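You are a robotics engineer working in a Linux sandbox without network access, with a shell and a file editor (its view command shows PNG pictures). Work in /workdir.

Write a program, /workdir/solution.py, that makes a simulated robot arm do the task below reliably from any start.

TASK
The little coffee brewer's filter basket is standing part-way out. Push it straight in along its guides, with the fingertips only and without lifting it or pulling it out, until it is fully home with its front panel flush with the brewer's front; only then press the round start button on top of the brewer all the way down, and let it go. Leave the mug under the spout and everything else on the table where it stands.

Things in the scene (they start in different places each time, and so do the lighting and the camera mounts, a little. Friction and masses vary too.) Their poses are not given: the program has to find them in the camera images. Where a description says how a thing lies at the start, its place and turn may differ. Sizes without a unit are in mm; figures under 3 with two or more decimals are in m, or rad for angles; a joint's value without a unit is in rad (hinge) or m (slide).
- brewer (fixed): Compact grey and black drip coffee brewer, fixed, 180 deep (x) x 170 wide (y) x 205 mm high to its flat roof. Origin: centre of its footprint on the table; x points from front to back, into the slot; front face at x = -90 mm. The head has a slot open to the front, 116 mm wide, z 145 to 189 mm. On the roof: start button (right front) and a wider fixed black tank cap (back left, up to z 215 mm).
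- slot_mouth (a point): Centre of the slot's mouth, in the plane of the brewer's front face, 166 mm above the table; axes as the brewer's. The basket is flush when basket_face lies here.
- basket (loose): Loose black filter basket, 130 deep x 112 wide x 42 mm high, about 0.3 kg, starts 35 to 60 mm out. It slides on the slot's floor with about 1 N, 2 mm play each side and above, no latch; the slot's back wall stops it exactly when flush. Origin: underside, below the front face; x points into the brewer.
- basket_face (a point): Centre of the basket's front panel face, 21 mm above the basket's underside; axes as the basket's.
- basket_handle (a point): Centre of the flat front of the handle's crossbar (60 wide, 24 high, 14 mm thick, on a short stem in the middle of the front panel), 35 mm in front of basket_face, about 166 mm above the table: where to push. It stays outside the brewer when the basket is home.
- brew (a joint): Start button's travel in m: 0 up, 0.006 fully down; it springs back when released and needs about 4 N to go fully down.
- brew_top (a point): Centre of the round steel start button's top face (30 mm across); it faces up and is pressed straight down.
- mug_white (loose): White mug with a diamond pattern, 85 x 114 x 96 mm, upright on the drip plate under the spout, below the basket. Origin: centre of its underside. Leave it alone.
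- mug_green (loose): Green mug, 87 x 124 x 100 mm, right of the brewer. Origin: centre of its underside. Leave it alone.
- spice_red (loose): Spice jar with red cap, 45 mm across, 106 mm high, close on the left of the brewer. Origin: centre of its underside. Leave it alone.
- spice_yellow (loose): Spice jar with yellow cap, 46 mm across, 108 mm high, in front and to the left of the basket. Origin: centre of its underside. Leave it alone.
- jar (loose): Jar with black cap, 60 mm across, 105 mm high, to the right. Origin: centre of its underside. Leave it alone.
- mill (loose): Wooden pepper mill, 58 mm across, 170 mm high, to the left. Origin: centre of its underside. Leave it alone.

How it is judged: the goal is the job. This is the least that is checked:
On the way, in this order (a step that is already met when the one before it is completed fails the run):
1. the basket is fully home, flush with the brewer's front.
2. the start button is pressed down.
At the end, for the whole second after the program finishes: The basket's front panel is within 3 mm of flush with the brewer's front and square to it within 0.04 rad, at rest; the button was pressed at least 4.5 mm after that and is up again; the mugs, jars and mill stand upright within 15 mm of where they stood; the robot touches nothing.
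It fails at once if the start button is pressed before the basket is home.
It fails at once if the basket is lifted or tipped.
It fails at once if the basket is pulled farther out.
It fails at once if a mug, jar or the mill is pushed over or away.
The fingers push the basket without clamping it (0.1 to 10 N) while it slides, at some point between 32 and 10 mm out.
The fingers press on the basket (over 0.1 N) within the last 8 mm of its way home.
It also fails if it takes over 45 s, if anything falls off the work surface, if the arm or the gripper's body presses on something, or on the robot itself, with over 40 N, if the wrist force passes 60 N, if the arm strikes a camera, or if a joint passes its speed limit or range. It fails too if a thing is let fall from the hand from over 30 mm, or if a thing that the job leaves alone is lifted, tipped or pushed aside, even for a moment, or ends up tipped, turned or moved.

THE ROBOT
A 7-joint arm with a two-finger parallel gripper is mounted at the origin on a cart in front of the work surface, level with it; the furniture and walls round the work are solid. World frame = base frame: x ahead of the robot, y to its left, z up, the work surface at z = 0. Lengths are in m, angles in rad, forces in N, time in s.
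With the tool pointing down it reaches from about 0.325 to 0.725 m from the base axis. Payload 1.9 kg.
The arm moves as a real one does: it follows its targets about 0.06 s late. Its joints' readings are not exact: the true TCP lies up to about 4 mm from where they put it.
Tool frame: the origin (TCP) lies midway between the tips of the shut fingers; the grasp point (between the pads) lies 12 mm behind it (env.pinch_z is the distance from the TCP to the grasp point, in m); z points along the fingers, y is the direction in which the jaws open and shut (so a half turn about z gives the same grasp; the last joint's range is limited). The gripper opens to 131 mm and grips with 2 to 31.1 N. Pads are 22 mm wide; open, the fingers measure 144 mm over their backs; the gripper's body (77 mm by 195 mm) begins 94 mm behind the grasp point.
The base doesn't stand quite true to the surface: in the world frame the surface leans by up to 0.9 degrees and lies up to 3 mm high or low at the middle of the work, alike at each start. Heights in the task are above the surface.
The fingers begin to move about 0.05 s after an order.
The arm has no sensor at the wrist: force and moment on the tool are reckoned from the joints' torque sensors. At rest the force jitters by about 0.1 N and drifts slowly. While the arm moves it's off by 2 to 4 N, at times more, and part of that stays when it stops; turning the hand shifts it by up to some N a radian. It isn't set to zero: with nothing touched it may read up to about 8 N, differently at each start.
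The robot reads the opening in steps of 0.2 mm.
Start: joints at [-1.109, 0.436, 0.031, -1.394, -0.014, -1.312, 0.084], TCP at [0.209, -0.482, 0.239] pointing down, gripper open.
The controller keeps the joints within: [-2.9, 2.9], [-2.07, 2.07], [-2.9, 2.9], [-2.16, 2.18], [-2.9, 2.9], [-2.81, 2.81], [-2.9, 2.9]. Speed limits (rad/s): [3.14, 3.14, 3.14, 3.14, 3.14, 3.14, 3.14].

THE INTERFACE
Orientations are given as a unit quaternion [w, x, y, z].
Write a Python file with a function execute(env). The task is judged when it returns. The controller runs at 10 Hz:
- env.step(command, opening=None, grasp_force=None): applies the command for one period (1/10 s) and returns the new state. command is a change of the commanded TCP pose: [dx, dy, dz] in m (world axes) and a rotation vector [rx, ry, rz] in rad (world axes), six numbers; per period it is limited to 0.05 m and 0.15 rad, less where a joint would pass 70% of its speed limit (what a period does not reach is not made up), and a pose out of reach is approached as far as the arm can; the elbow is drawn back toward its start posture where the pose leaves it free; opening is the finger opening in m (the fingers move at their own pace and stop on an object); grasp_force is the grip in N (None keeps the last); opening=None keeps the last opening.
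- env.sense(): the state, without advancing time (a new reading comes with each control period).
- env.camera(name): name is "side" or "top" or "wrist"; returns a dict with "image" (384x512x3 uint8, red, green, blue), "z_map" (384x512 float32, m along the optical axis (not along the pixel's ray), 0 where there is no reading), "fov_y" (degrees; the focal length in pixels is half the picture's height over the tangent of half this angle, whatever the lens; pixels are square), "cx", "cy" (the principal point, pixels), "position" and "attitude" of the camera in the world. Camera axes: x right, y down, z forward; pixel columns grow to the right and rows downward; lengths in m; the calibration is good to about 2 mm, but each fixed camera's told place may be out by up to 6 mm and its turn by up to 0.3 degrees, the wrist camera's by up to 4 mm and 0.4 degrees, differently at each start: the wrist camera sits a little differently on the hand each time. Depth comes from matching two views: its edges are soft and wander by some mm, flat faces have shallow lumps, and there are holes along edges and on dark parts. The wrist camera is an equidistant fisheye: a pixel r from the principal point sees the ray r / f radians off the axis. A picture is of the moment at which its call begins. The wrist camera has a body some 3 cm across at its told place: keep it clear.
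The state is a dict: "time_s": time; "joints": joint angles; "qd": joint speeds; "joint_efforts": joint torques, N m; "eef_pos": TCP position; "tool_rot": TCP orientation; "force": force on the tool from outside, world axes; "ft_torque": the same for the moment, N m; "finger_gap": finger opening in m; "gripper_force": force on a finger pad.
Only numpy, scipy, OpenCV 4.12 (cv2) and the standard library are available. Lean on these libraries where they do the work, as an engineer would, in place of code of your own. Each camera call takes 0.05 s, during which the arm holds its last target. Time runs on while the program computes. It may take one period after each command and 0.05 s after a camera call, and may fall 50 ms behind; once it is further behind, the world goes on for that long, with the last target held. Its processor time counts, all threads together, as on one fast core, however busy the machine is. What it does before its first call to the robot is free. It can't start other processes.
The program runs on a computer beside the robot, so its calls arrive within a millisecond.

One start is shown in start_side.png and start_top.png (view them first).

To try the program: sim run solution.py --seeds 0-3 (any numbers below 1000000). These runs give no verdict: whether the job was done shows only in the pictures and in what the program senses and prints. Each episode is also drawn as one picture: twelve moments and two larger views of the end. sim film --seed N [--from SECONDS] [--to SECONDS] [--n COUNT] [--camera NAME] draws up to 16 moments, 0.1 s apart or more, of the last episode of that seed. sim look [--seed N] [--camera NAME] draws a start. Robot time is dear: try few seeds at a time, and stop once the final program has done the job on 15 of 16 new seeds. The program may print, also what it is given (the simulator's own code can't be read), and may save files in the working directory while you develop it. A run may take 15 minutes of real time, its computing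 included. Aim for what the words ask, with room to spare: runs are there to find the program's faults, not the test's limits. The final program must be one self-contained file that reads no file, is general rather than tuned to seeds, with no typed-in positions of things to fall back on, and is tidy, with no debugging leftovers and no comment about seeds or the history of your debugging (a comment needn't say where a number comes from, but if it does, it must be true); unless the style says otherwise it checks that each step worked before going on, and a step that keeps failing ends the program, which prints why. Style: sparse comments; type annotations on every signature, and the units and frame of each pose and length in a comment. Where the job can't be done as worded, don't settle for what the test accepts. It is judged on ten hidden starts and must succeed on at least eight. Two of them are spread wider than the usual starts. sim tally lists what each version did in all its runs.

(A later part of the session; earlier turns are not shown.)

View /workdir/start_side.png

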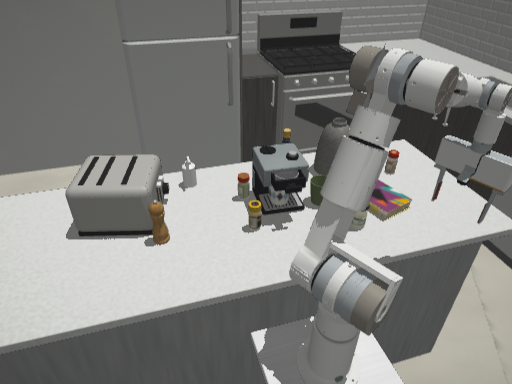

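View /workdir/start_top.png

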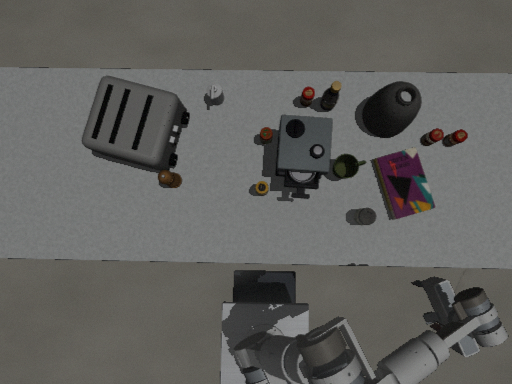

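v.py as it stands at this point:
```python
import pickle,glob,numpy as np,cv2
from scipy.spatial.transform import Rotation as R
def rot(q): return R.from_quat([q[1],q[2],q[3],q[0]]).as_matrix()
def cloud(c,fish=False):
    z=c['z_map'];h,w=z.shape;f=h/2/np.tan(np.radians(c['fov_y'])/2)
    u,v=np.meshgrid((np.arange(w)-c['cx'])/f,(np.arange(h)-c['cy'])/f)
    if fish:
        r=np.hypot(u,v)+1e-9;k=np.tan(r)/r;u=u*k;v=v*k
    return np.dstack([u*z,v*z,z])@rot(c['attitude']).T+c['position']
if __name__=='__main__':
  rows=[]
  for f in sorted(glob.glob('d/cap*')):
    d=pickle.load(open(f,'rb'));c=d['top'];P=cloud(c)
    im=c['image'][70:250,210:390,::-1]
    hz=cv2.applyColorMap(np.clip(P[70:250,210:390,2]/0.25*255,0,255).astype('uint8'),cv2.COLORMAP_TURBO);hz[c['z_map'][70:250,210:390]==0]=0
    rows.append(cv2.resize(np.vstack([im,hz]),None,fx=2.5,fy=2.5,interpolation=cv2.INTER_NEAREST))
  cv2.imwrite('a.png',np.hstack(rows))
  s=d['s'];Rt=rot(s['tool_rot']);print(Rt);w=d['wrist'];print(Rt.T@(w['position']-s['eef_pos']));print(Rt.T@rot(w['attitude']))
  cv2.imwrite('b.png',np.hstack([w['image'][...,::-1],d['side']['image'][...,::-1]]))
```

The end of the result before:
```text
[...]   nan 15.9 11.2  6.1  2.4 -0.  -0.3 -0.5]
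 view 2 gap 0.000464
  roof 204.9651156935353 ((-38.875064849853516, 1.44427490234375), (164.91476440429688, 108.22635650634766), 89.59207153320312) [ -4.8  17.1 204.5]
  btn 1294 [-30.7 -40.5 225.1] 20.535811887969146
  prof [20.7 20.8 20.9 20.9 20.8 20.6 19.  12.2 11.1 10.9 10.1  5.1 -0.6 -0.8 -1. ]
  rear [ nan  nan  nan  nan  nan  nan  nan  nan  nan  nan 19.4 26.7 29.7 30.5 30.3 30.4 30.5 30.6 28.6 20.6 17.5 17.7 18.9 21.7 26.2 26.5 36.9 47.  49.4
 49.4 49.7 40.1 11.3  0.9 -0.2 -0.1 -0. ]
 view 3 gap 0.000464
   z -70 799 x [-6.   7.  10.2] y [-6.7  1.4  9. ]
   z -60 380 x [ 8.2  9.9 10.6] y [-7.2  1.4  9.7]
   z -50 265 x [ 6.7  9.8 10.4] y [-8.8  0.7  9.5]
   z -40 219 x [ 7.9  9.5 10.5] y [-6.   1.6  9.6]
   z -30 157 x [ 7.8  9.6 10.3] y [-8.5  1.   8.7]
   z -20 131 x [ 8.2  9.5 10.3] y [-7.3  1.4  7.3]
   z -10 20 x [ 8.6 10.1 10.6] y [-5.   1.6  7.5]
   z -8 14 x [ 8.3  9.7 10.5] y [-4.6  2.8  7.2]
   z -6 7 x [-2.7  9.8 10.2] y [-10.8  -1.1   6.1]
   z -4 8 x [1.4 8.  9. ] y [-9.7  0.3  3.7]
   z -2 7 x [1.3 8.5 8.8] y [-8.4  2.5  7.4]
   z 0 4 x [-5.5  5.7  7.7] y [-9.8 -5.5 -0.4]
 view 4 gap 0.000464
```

```bash
cd /workdir; cat > solution.py <<'E'
"""Push the brewer's filter basket home with the shut fingertips, then press the start button.

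Lengths are in m, angles in rad, forces in N. Frames:
  world   the robot's base frame
  brewer  origin at the centre of the footprint, x into the slot, z up
  tool    origin at the TCP, z along the fingers, x toward the wrist camera
"""
from dataclasses import dataclass
from typing import Any

import cv2
import numpy as np
from scipy.spatial.transform import Rotation

# Brewer frame, m.
ROOF_Z = 0.205
ROOF_DEPTH, ROOF_WIDTH = 0.180, 0.170
FRONT_X = -ROOF_DEPTH / 2
HANDLE_Z = 0.166
HANDLE_REACH = 0.035
BUTTON_TRAVEL = 0.006
FINGER_HALF_WIDTH = 0.011  # m along tool x
PUSH_TILT = 0.12  # rad from upright, so that only the fingers' tips meet the handle
STOP_FORCE = 7.0  # N
ATTEMPTS = 3


class StepFailed(Exception):
    """A step of the job could not be done; the message says why."""


@dataclass
class Pose:
    """A frame in the world: origin in m and orientation."""

    origin: np.ndarray
    rotation: Rotation

    def to_world(self, points: Any) -> np.ndarray:
        return self.rotation.apply(points) + self.origin

    def to_local(self, points: np.ndarray) -> np.ndarray:
        return (points - self.origin) @ self.rotation.as_matrix()


def from_wxyz(quaternion: np.ndarray) -> Rotation:
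    return Rotation.from_quat(np.roll(quaternion, -1))


def between(values: np.ndarray, low: float, high: float) -> np.ndarray:
    return (values > low) & (values < high)


def point_map(shot: dict[str, Any], fisheye: bool) -> np.ndarray:
    """World point (m) of every pixel; NaN where there is no depth."""
    depth = np.where(shot["z_map"] > 0, shot["z_map"], np.nan)
    rows, cols = depth.shape
    focal = rows / 2 / np.tan(np.radians(shot["fov_y"]) / 2)
    u, v = np.meshgrid((np.arange(cols) - shot["cx"]) / focal, (np.arange(rows) - shot["cy"]) / focal)
    if fisheye:
        angle = np.maximum(np.hypot(u, v), 1e-9)
        stretch = np.tan(angle) / angle
        u, v = u * stretch, v * stretch
    in_camera = np.dstack([u * depth, v * depth, depth])
    return in_camera @ from_wxyz(shot["attitude"]).as_matrix().T + shot["position"]


class Robot:
    def __init__(self, env: Any) -> None:
        self.env = env
        self.camera_shift = np.zeros(3)  # m, tool frame

    def tool(self) -> Pose:
        state = self.env.sense()
        return Pose(state["eef_pos"], from_wxyz(state["tool_rot"]))

    def step(self, shift: np.ndarray, turn: Any = (0.0, 0.0, 0.0)) -> np.ndarray:
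        """Shift (m) and turn (rad) the target in world axes, fingers shut; returns the force (N, world)."""
        return self.env.step(np.r_[shift, turn], opening=0.0)["force"]

    def hold(self, periods: int) -> np.ndarray:
        """Stand still; returns the last force (N, world)."""
        return [self.step(np.zeros(3)) for _ in range(periods)][-1]

    def move(self, goal: Pose, speed: float = 0.2) -> None:
        """Take the TCP straight to a world pose at a peak speed in m/s."""
        for attempt in range(ATTEMPTS + 1):
            tool = self.tool()
            shift = goal.origin - tool.origin
            turn = (goal.rotation * tool.rotation.inv()).as_rotvec()
            distance, angle = np.linalg.norm(shift), np.linalg.norm(turn)
            if distance < 0.0015 and angle < 0.01:
                return
            if attempt == ATTEMPTS:
                raise StepFailed(f"the arm stays {distance * 1e3:.0f} mm from {goal.origin.round(3)}")
            periods = max(3, int(np.ceil(15 * max(distance / speed, angle / 0.8))))
            phase = np.linspace(0, 1, periods + 1)
            for share in np.diff(phase**2 * (3 - 2 * phase)):
                self.step(shift * share, turn * share)
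            self.hold(3)

    def look(self) -> np.ndarray:
        """World point map (m) from the wrist camera."""
        shift = self.tool().rotation.apply(self.camera_shift)
        return point_map(self.env.camera("wrist"), fisheye=True) + shift


def hand_pose(brewer: Pose, tcp: Any, tilt: float = 0.0) -> Pose:
    """World pose with the TCP at a brewer-frame point (m), fingers down and tilted (rad) into the slot."""
    return Pose(brewer.to_world(tcp), brewer.rotation * Rotation.from_euler("xy", [np.pi, -tilt]))


def roof_outline(points: np.ndarray, mask: np.ndarray, tolerance: float) -> tuple[np.ndarray, float, np.ndarray]:
    """Centre (m), edge angle (rad, modulo a quarter turn) and points of the roof-sized patch in the mask."""
    count, labels, stats, _ = cv2.connectedComponentsWithStats(mask.astype(np.uint8), connectivity=4)
    patches = []
    for label in range(1, count):
        if stats[label, cv2.CC_STAT_AREA] < 800:
            continue
        patch = points[labels == label]
        centre, size, degrees = cv2.minAreaRect(patch[:, :2].astype(np.float32))
        misfit = max(abs(max(size) - ROOF_DEPTH), abs(min(size) - ROOF_WIDTH))
        if misfit < tolerance:
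            patches.append((misfit, np.array(centre), np.radians((degrees + 45) % 90 - 45), patch))
    if not patches:
        raise StepFailed("no patch of the roof's size and height is in view")
    return min(patches, key=lambda found: found[0])[1:]


def find_brewer(env: Any) -> Pose:
    """Rough brewer frame from the top camera; the front is the side that the basket sticks out of."""
    points = point_map(env.camera("top"), fisheye=False)
    centre, angle, roof = roof_outline(points, between(points[..., 2], ROOF_Z - 0.017, ROOF_Z + 0.035), 0.03)
    origin = np.r_[centre, np.median(roof[:, 2]) - ROOF_Z]
    slot_level = points[between(points[..., 2] - origin[2], 0.14, 0.195)]

    def basket_evidence(frame: Pose) -> int:
        x, y, _ = frame.to_local(slot_level).T
        return int(np.sum(between(x, FRONT_X - 0.09, FRONT_X - 0.008) & (abs(y) < 0.056)))

    return max((Pose(origin, Rotation.from_euler("z", angle + k * np.pi / 2)) for k in range(4)), key=basket_evidence)


def calibrate_wrist_camera(robot: Robot) -> None:
    points = robot.tool().to_local(robot.look().reshape(-1, 3))
    x, y, z = points.T
    fingers = points[(abs(x - FINGER_HALF_WIDTH) < 0.008) & (abs(y) < 0.02) & between(z, -0.05, -0.012)]
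    if len(fingers) < 100:
        raise StepFailed("the wrist camera does not see the shut fingers")
    robot.camera_shift += [FINGER_HALF_WIDTH - np.median(fingers[:, 0]), -np.mean(np.percentile(fingers[:, 1], [15, 85])), 0]
    print("shift", robot.camera_shift.round(4))


def survey_roof(robot: Robot, rough: Pose) -> Pose:
    points = rough.to_local(robot.look())
    near = (abs(points[..., 0]) < 0.12) & (abs(points[..., 1]) < 0.12)
    centre, angle, roof = roof_outline(points, near & between(points[..., 2], ROOF_Z - 0.014, ROOF_Z + 0.035), 0.015)
    flat = roof[abs(roof[:, 2] - np.median(roof[:, 2])) < 0.003]
    slope_x, slope_y, height = np.linalg.lstsq(np.c_[flat[:, :2] - centre, np.ones(len(flat))], flat[:, 2], rcond=None)[0]
    rotation = rough.rotation * Rotation.from_rotvec([slope_y, -slope_x, 0]) * Rotation.from_euler("z", angle)
    print("survey", centre, angle, slope_x, slope_y, height)
    return Pose(rough.to_world(np.r_[centre, height]) - rotation.apply([0, 0, ROOF_Z]), rotation)


def find_button(robot: Robot, brewer: Pose) -> np.ndarray:
    points = brewer.to_local(robot.look().reshape(-1, 3))
    x, y, z = points.T
    raised = points[between(x, FRONT_X, 0.03) & between(y, -ROOF_WIDTH / 2, 0) & between(z, ROOF_Z + 0.016, ROOF_Z + 0.03)]
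    print("button", len(raised), np.median(raised, axis=0))
    return np.median(raised, axis=0)


def creep(robot, d, n, st, lim):
    p0 = robot.tool().origin
    f = []
    for i in range(n):
        F = robot.step(d * st); f.append(-F @ d)
        print(f"  {(i+1)*st*1e3:.1f} {(robot.tool().origin-p0)@d*1e3:.2f} {f[-1]:.1f}", ((robot.tool().origin-p0)*1e3).round(1), F.round(1))
        if i > 4 and f[-1] - np.median(f[:5]) > lim: break
    for i in range(3):
        F = robot.hold(1); print("  hold", f"{(robot.tool().origin-p0)@d*1e3:.2f} {-F@d:.1f}")


def execute(env: Any) -> None:
    robot = Robot(env)
    brewer = find_brewer(env)
    tool = robot.tool()
    robot.move(Pose(np.r_[tool.origin[:2], 0.32], tool.rotation))
    robot.move(hand_pose(brewer, [-0.085, 0, 0.32]), 0.35)
    calibrate_wrist_camera(robot)
    brewer = survey_roof(robot, brewer)
    button = find_button(robot, brewer)
    robot.move(hand_pose(brewer, [-0.22, 0, 0.23], PUSH_TILT))
    robot.look()
    robot.move(hand_pose(brewer, [-0.22, 0, HANDLE_Z - .001], PUSH_TILT))
    robot.look()
    d = brewer.rotation.apply([1, 0, 0])
    robot.move(hand_pose(brewer, [FRONT_X - HANDLE_REACH - .011 - .010, 0, HANDLE_Z - .001], PUSH_TILT), .035)
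    creep(robot, d, 34, .0005, 7)
    print('stop', brewer.to_local(robot.tool().origin))
    robot.look()
    robot.move(hand_pose(brewer, [-0.20, 0, HANDLE_Z - .001], PUSH_TILT), .1)
    robot.look()
    robot.move(hand_pose(brewer, [-0.20, 0, 0.26], PUSH_TILT))
    robot.look()
    robot.move(hand_pose(brewer, button + [0, 0, .034]))
    robot.move(hand_pose(brewer, button + [0, 0, .008]))
    robot.look()
    creep(robot, brewer.rotation.apply([0, 0, -1]), 44, .0005, 9)
    print('stop', brewer.to_local(robot.tool().origin) - button)
    robot.look()
    robot.move(hand_pose(brewer, button + [0, 0, .05]))
    robot.look()
    return brewer, button
E
cat > dev.py <<'E'
import pickle,sys
sys.path.insert(0,'/workdir')
import solution
class W:
    def __init__(s,e): s.e=e;s.shots=[];s.log=[]
    def sense(s): return s.e.sense()
    def step(s,*a,**k): r=s.e.step(*a,**k);s.log.append((a,r));return r
    def camera(s,n): st=s.e.sense();c=s.e.camera(n);s.shots.append((n,st,c));return c
def execute(env):
    w=W(env);r=None
    try: r=solution.execute(w)
    finally:
        p=w.shots[0][2]['position']
        if r: r=(r[0].origin,r[0].rotation.as_matrix(),r[1])
        pickle.dump((w.shots,w.log,r),open(f'd/r_{p[0]:.4f}_{p[1]:.4f}.pkl','wb'))
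E
sim run dev.py --seeds 1-2
```

```text
seed 1: ran (26.37 s, 0.47 s of it while the program computed)
  peaks (forces smoothed over 0.04 s; joint_speed as a share of its limit): {'wrist_N': 10.55, 'joint_speed': 0.27}
  printed:
    shift [0.001  0.0024 0.    ]
    survey [ 0.00512303 -0.00459802] 0.013395439168476065 0.001274388687285431 0.015630340417969568 0.21133618782217592
    button 848 [-0.02540132 -0.03957509  0.22674331]
      0.5 0.10 -0.8 [ 0.1 -0.   0. ] [-0.2  3.6  0.5]
      1.0 0.53 -1.0 [ 0.6 -0.1  0. ] [-0.   3.5  0.6]
      1.5 1.06 -1.0 [ 1.1 -0.   0. ] [0.1 3.3 0.7]
      2.0 1.62 -1.0 [1.6 0.2 0. ] [0.1 3.3 0.5]
      2.5 2.12 -0.9 [2.1 0.4 0. ] [0.1 3.1 0.4]
      3.0 2.65 -1.0 [2.6 0.6 0. ] [0.1 3.2 0.2]
      3.5 3.16 -0.7 [3.1 0.7 0. ] [-0.1  2.9  0.2]
      4.0 3.66 -0.9 [3.6 0.9 0. ] [0.1 2.8 0.2]
      4.5 4.17 -0.8 [4. 1. 0.] [0.1 2.5 0.3]
      5.0 4.67 -0.8 [4.5 1.1 0. ] [0.1 2.7 0.2]
      5.5 5.18 -0.8 [5.  1.3 0. ] [0.  2.7 0.2]
      6.0 5.68 -0.6 [5.5 1.4 0. ] [-0.1  2.7  0.3]
      6.5 6.16 -0.6 [ 6.   1.6 -0. ] [-0.1  2.7  0.7]
      7.0 6.68 -0.6 [6.5 1.7 0. ] [-0.2  2.8  0.8]
      7.5 7.19 -0.5 [7.  1.8 0. ] [-0.3  3.1  1. ]
      8.0 7.66 -0.3 [7.4 1.9 0. ] [-0.6  3.   1. ]
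      8.5 8.17 -0.4 [7.9 2.1 0. ] [-0.4  3.1  0.9]
      9.0 8.69 -0.5 [8.4 2.3 0. ] [-0.3  3.1  0.8]
      9.5 9.18 -0.5 [8.9 2.4 0. ] [-0.3  2.9  1. ]
      10.0 9.70 -0.3 [9.4 2.5 0.1] [-0.5  2.9  0.9]
      10.5 10.19 -0.5 [9.8 2.7 0. ] [-0.4  3.   0.9]
      11.0 10.43 -0.1 [10.1  2.8 -0. ] [-0.7  2.9  1.4]
      11.5 10.52 0.4 [10.2  2.7 -0. ] [-1.3  2.8  1.9]
      12.0 10.59 1.4 [10.3  2.6 -0. ] [-2.2  2.8  2.5]
      12.5 10.61 2.5 [10.3  2.6 -0. ] [-3.4  2.8  3.5]
      13.0 10.68 3.8 [10.4  2.7 -0.1] [-4.8  2.8  4.3]
      13.5 10.70 4.6 [10.4  2.7 -0.1] [-5.6  2.9  4.9]
      14.0 10.70 5.4 [10.4  2.7 -0.1] [-6.4  2.8  5.4]
      14.5 10.72 6.0 [10.4  2.6 -0.1] [-7.1  2.8  6.1]
      15.0 10.71 6.6 [10.4  2.7 -0.1] [-7.6  2.8  6.6]
      hold 10.72 6.8
      hold 10.72 6.8
      hold 10.69 6.8
    stop [-1.35466918e-01 -5.00227812e-05  1.64370768e-01]
      0.5 0.17 -0.5 [ 0.2 -0.1 -0.2] [ 0.8  2.4 -0.5]
      1.0 0.61 -0.5 [ 0.3  0.3 -0.6] [ 0.8  2.6 -0.5]
      1.5 1.41 -0.7 [ 0.1  0.4 -1.4] [ 0.8  2.5 -0.6]
      2.0 1.85 -0.7 [ 0.1  0.1 -1.8] [ 0.9  2.7 -0.7]
      2.5 2.49 -0.8 [ 0.   0.1 -2.5] [ 1.1  2.6 -0.7]
      3.0 2.92 -0.5 [ 0.  -0.  -2.9] [ 1.2  2.5 -0.5]
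      3.5 3.43 -0.3 [-0.  -0.1 -3.4] [ 1.3  2.2 -0.3]
      4.0 3.82 0.0 [ 0.  -0.1 -3.8] [1.  2.1 0.1]
      4.5 4.32 -0.2 [ 0.  -0.1 -4.3] [ 1.1  2.  -0.2]
      5.0 4.81 -0.1 [-0.  -0.  -4.8] [ 1.1  2.2 -0. ]
      5.5 5.31 -0.0 [-0.  -0.  -5.3] [1.1 2.  0. ]
      6.0 5.79 -0.2 [-0.  -0.  -5.8] [ 1.4  1.9 -0.1]
      6.5 6.27 -0.2 [-0.  -0.  -6.3] [ 1.4  2.  -0.2]
      7.0 6.73 -0.1 [-0.  -0.  -6.7] [ 1.4  2.1 -0. ]
      7.5 7.23 0.1 [-0.  -0.  -7.2] [1.2 2.1 0.1]
      8.0 7.68 0.2 [-0.   0.  -7.7] [1.4 2.2 0.2]
      8.5 8.15 0.3 [-0.   0.  -8.2] [1.2 2.1 0.3]
      9.0 8.29 1.0 [ 0.   0.  -8.3] [1.  2.3 1. ]
      9.5 8.79 1.6 [-0.   0.  -8.8] [0.8 2.4 1.6]
      10.0 9.17 1.6 [ 0.   0.  -9.2] [0.5 2.4 1.6]
      10.5 9.65 1.8 [ 0.   0.  -9.7] [0.8 2.5 1.9]
      11.0 10.02 2.0 [  0.   0. -10.] [0.6 2.5 2.1]
      11.5 10.53 2.3 [  0.    0.1 -10.5] [0.6 2.4 2.3]
      12.0 11.22 2.8 [  0.    0.1 -11.2] [0.6 2.7 2.8]
      12.5 11.84 3.1 [  0.    0.1 -11.8] [0.4 2.7 3.1]
      13.0 12.41 3.5 [  0.    0.1 -12.4] [0.3 2.8 3.5]
      13.5 12.92 3.8 [  0.    0.1 -12.9] [0.2 3.  3.8]
      14.0 13.44 4.1 [  0.    0.1 -13.4] [0.4 3.  4.1]
      14.5 13.97 4.4 [  0.    0.1 -14. ] [0.5 3.2 4.4]
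      15.0 14.33 5.4 [  0.    0.1 -14.3] [0.2 3.5 5.4]
      15.5 14.39 6.7 [  0.    0.1 -14.4] [-0.2  3.8  6.8]
      16.0 14.39 8.1 [  0.    0.1 -14.4] [-0.5  3.8  8.2]
      16.5 14.44 9.4 [  0.    0.1 -14.4] [-0.8  4.   9.5]
      hold 14.47 10.1
      hold 14.45 10.1
      hold 14.49 10.0
    stop [-2.22304520e-04  6.93185300e-05 -5.90845613e-03]
seed 2: ran (25.77 s, 0.27 s of it while the program computed)
  peaks (forces smoothed over 0.04 s; joint_speed as a share of its limit): {'wrist_N': 12.18, 'joint_speed': 0.26}
  printed:
    shift [ 0.0024 -0.0009  0.    ]
    survey [-0.00332112  0.00047484] -0.004221909276102617 -0.0037054345528321772 0.01045714526924732 0.1974890757508749
    button 758 [-0.02417273 -0.04038148  0.22679195]
      0.5 0.09 1.6 [0.1 0.2 0. ] [-1.7  0.1 -3.9]
      1.0 0.53 1.7 [ 0.6  0.2 -0. ] [-1.8 -0.1 -3.6]
      1.5 1.07 1.8 [ 1.1  0.2 -0. ] [-1.8  0.1 -3.3]
      2.0 1.58 1.8 [ 1.6  0.  -0. ] [-1.8  0.1 -3. ]
      2.5 2.09 1.9 [ 2.1 -0.1 -0. ] [-2.   0.1 -2.9]
      3.0 2.59 2.1 [ 2.6 -0.2 -0.1] [-2.1 -0.1 -2.8]
      3.5 3.10 2.2 [ 3.1 -0.3 -0.1] [-2.2 -0.  -2.9]
      4.0 3.60 2.0 [ 3.6 -0.5 -0.1] [-2.1 -0.1 -2.9]
      4.5 4.08 1.9 [ 4.1 -0.6 -0.1] [-1.9 -0.  -2.6]
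      5.0 4.59 1.7 [ 4.6 -0.7 -0.1] [-1.8  0.1 -2.5]
      5.5 5.06 1.7 [ 5.  -0.8 -0.1] [-1.8 -0.  -2.3]
      6.0 5.57 1.5 [ 5.5 -0.8 -0.1] [-1.6 -0.2 -2.4]
      6.5 6.05 1.6 [ 6.  -0.9 -0.1] [-1.7  0.  -2.5]
      7.0 6.55 1.5 [ 6.5 -1.  -0.1] [-1.6 -0.1 -2.5]
      7.5 7.02 1.4 [ 7.  -1.  -0.1] [-1.5 -0.1 -2.4]
      8.0 7.52 1.4 [ 7.5 -1.1 -0.1] [-1.5 -0.1 -2.4]
      8.5 8.05 1.3 [ 8.  -1.4 -0.1] [-1.4 -0.2 -2.5]
      9.0 8.56 1.5 [ 8.4 -1.6 -0.1] [-1.6 -0.3 -2.4]
      9.5 9.08 1.5 [ 8.9 -1.8 -0.1] [-1.6 -0.2 -2.4]
      10.0 9.58 1.7 [ 9.4 -1.9 -0.1] [-1.8 -0.2 -2.1]
      10.5 10.08 1.6 [ 9.9 -2.1 -0.1] [-1.7 -0.3 -2.2]
      11.0 10.58 1.5 [10.4 -2.2 -0.2] [-1.6 -0.2 -2.5]
      11.5 10.66 2.5 [10.4 -2.3 -0.2] [-2.6 -0.1 -1.5]
      12.0 10.74 3.6 [10.5 -2.3 -0.2] [-3.6  0.1 -0.7]
      12.5 10.88 4.6 [10.6 -2.6 -0.2] [-4.7  0.3  0.4]
      13.0 10.93 6.3 [10.6 -2.7 -0.2] [-6.3  0.5  1.7]
      13.5 10.96 7.3 [10.6 -2.7 -0.3] [-7.3  0.9  2.6]
      14.0 10.99 7.7 [10.6 -2.7 -0.3] [-7.7  1.1  3.4]
      14.5 10.99 8.5 [10.7 -2.7 -0.3] [-8.4  1.4  4. ]
      15.0 11.01 9.2 [10.7 -2.7 -0.3] [-9.1  1.6  4.8]
      hold 11.03 9.6
      hold 11.01 9.5
      hold 11.02 9.5
    stop [-0.13497736 -0.00045076  0.16448781]
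      0.5 0.09 -2.8 [-0.  -0.2 -0.1] [ 0.4  1.9 -2.7]
      1.0 0.76 -2.9 [-0.2 -0.  -0.8] [ 0.1  1.9 -2.8]
      1.5 1.20 -3.0 [-0.2 -0.1 -1.2] [ 0.4  2.1 -2.9]
      2.0 1.66 -2.9 [-0.2 -0.1 -1.7] [ 0.3  1.9 -2.9]
      2.5 2.17 -2.9 [-0.2 -0.1 -2.2] [ 0.   1.8 -2.9]
      3.0 2.64 -3.1 [-0.2 -0.1 -2.6] [ 0.   1.9 -3.1]
      3.5 3.14 -3.1 [-0.2 -0.  -3.1] [-0.   1.7 -3.1]
      4.0 3.64 -3.0 [-0.2 -0.  -3.6] [ 0.2  1.7 -3. ]
      4.5 4.17 -3.2 [-0.2 -0.  -4.2] [ 0.2  1.6 -3.2]
      5.0 4.67 -3.0 [-0.2 -0.  -4.7] [ 0.2  1.6 -3. ]
      5.5 5.16 -3.0 [-0.2 -0.1 -5.2] [ 0.2  1.6 -3. ]
      6.0 5.64 -3.1 [-0.2 -0.  -5.6] [ 0.2  1.4 -3.1]
      6.5 6.15 -3.0 [-0.2 -0.  -6.2] [ 0.1  1.6 -2.9]
      7.0 6.45 -2.1 [-0.2 -0.  -6.4] [-0.   2.1 -2.1]
      7.5 6.71 -1.8 [-0.2 -0.  -6.7] [-0.3  1.9 -1.8]
      8.0 7.23 -1.5 [-0.2 -0.  -7.2] [-0.4  2.  -1.5]
      8.5 7.71 -1.5 [-0.2 -0.  -7.7] [-0.4  2.  -1.5]
      9.0 8.15 -1.2 [-0.2  0.  -8.1] [-0.4  2.1 -1.2]
      9.5 8.61 -1.0 [-0.2 -0.  -8.6] [-0.4  2.1 -1. ]
      10.0 9.04 -0.5 [-0.2  0.  -9. ] [-0.5  2.  -0.4]
      10.5 9.50 -0.4 [-0.2  0.  -9.5] [-0.5  2.  -0.3]
      11.0 9.94 -0.2 [-0.2  0.  -9.9] [-0.5  1.8 -0.2]
      11.5 10.62 0.2 [ -0.2   0.  -10.6] [-0.5  1.5  0.2]
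      12.0 11.22 0.3 [ -0.2   0.1 -11.2] [-0.3  1.3  0.3]
      12.5 11.76 0.7 [ -0.2   0.1 -11.8] [-0.6  1.6  0.7]
      13.0 12.33 1.2 [ -0.2   0.1 -12.3] [-0.5  1.8  1.2]
      13.5 12.52 2.2 [ -0.2   0.1 -12.5] [-0.8  1.9  2.2]
      14.0 12.55 4.0 [ -0.2   0.1 -12.6] [-1.3  2.   4. ]
      14.5 12.60 5.5 [ -0.2   0.1 -12.6] [-1.7  2.1  5.5]
      15.0 12.63 6.8 [ -0.2   0.  -12.6] [-2.1  2.3  6.9]
      hold 12.63 7.7
      hold 12.66 7.9
      hold 12.65 8.2
    stop [-0.00017561 -0.00028731 -0.00440155]
seed 1 drawn, picture: /workdir/pics/film_8_1.png
seed 2 drawn, picture: /workdir/pics/film_8_2.png
2 run
```

```bash
cd /workdir; cat > v4.py <<'E'
from v import *
np.set_printoptions(precision=1,suppress=True,linewidth=170)
for k,f in enumerate(sorted(glob.glob('d/r_*'))):
    shots,log,r=pickle.load(open(f,'rb'));A=[];Bm=[];print(f)
    for i,(n,s,c) in enumerate(shots):
        if i<4: continue
        L=(cloud(c,True)-r[0])@r[1]*1e3
        hz=cv2.applyColorMap(np.clip((L[...,2]-130)/110*255,0,255).astype('uint8'),cv2.COLORMAP_TURBO);hz[c['z_map']==0]=0
        A.append(c['image'][:300,66:446,::-1]);Bm.append(hz[:300,66:446])
        L=L[c['z_map']>0];x,y,z=L.T
        if i<9:
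          for nm,a,b in(('br',62,80),('bk',35,52),('hd',12,27)):
            for sg in(1,-1):
              q=L[(sg*y>a)&(sg*y<b)&(z>157)&(z<(172 if nm=='hd' else 181))&(x>-200)&(x<-70)]
              if len(q): print(i,nm,sg,len(q),np.percentile(q[:,0],[2,10,50,90]))
        else:
          q=L[(np.hypot(x-r[2][0]*1e3,y-r[2][1]*1e3)<12.5)&(z<232)&(z>205)];print(i,len(q),np.percentile(q[:,2],[10,25,50,75,90]))
    cv2.imwrite(f'w{k}.png',np.vstack([np.hstack(A[:4]),np.hstack(Bm[:4]),np.hstack(A[4:]),np.hstack(Bm[4:])]))
E
python v4.py
```

View /workdir/w1.png

```text
d/r_0.4554_0.0028.pkl
4 br 1 151 [-92.  -91.7 -91.4 -90.8]
4 br -1 178 [-95.4 -91.6 -90.9 -90.4]
4 bk 1 458 [-136.  -135.7 -102.3  -85.6]
4 bk -1 328 [-136.6 -136.2  -95.8  -84.1]
4 hd 1 160 [-171.  -137.7 -111.2  -82.3]
4 hd -1 171 [-170.5 -146.7 -114.5  -81.8]
5 br 1 365 [-96.8 -92.2 -91.6 -91. ]
5 br -1 359 [-109.7  -91.3  -90.6  -90.1]
5 bk 1 949 [-136.6 -136.2  -95.4  -81.6]
5 bk -1 721 [-136.3 -136.1  -98.1  -81.5]
5 hd 1 251 [-170.5 -153.7 -135.7  -99.4]
5 hd -1 239 [-170.6 -156.7 -135.9  -78.9]
6 br 1 3 [-191.3 -174.9  -92.5  -92.3]
6 br -1 10 [-92.7 -92.4 -92.1 -91.3]
6 bk 1 4 [-93.  -92.9 -92.7 -92.3]
6 bk -1 7 [-92.6 -92.5 -92.5 -92. ]
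6 hd 1 74 [-146.9 -128.8 -112.6 -112.2]
6 hd -1 81 [-126.7 -112.7 -112.1  -97.6]
7 br 1 275 [-92.1 -92.  -91.6 -91.1]
7 br -1 306 [-91.6 -91.4 -91.  -90.5]
7 bk 1 256 [-91.5 -91.3 -91.  -90.7]
7 bk -1 280 [-91.6 -91.4 -90.9 -90.4]
7 hd 1 191 [-126.3 -125.7  -91.4  -90.8]
7 hd -1 225 [-126.5 -126.   -91.9  -91.1]
8 br 1 97 [-92.1 -92.  -91.7 -91.3]
8 br -1 90 [-91.5 -91.2 -90.9 -90.4]
8 bk 1 102 [-92.  -91.7 -91.1 -90.5]
8 bk -1 65 [-91.4 -91.1 -90.5 -90.3]
8 hd 1 78 [-126.1 -113.4  -91.5  -90.7]
8 hd -1 66 [-125.3 -112.3  -91.7  -90.9]
9 470 [224.2 225.5 226.4 227.1 228.4]
10 528 [218.8 219.9 220.8 223.9 228.6]
11 649 [225.2 225.9 226.4 226.9 227.4]
d/r_0.4691_0.0107.pkl
4 br 1 177 [-126.1  -92.2  -91.6  -90.9]
4 br -1 158 [-91.8 -91.6 -91.1 -90.7]
4 bk 1 436 [-143.8 -143.3  -97.9  -85.9]
4 bk -1 522 [-142.7 -142.4 -101.6  -86.5]
4 hd 1 166 [-177.7 -165.3 -125.   -82.1]
4 hd -1 158 [-177.9 -164.3 -117.5  -81.1]
5 br 1 345 [-135.4  -93.2  -90.5  -90. ]
5 br -1 342 [-91.5 -91.2 -90.6 -90. ]
5 bk 1 887 [-143.1 -142.7  -95.1  -81.2]
5 bk -1 1072 [-143.  -142.7 -100.   -83.8]
5 hd 1 204 [-177.6 -163.7 -124.1  -77.7]
5 hd -1 236 [-177.  -164.6 -123.9  -92.3]
6 br 1 15 [-92.2 -91.8 -91.7 -91.3]
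6 br -1 6 [-91.7 -91.5 -91.  -90.7]
6 bk 1 8 [-92.1 -91.8 -91.4 -91.2]
6 bk -1 9 [-91.4 -91.3 -91.1 -91. ]
6 hd 1 78 [-132.1 -126.8 -111.7  -96.6]
6 hd -1 61 [-128.  -125.2 -111.9 -111.3]
7 br 1 296 [-91.4 -91.2 -90.7 -90.3]
7 br -1 277 [-91.3 -91.  -90.6 -90.2]
7 bk 1 252 [-91.4 -91.2 -90.8 -90.5]
7 bk -1 302 [-91.3 -91.1 -90.7 -90.2]
7 hd 1 172 [-125.6 -125.4  -91.2  -90.3]
7 hd -1 208 [-126.  -125.6  -90.7  -90.2]
8 br 1 106 [-91.9 -91.6 -90.8 -90.3]
8 br -1 83 [-91.2 -91.1 -90.6 -90.2]
8 bk 1 83 [-91.9 -91.7 -91.3 -90.8]
8 bk -1 87 [-91.7 -91.6 -91.3 -90.9]
8 hd 1 63 [-125.4 -124.5  -91.3  -90.8]
8 hd -1 72 [-125.2 -124.4  -91.2  -90.7]
9 435 [225.3 226.  226.4 227.1 228. ]
10 479 [219.5 220.1 220.7 223.4 228.3]
11 644 [225.4 226.1 226.6 227.1 227.5]
```

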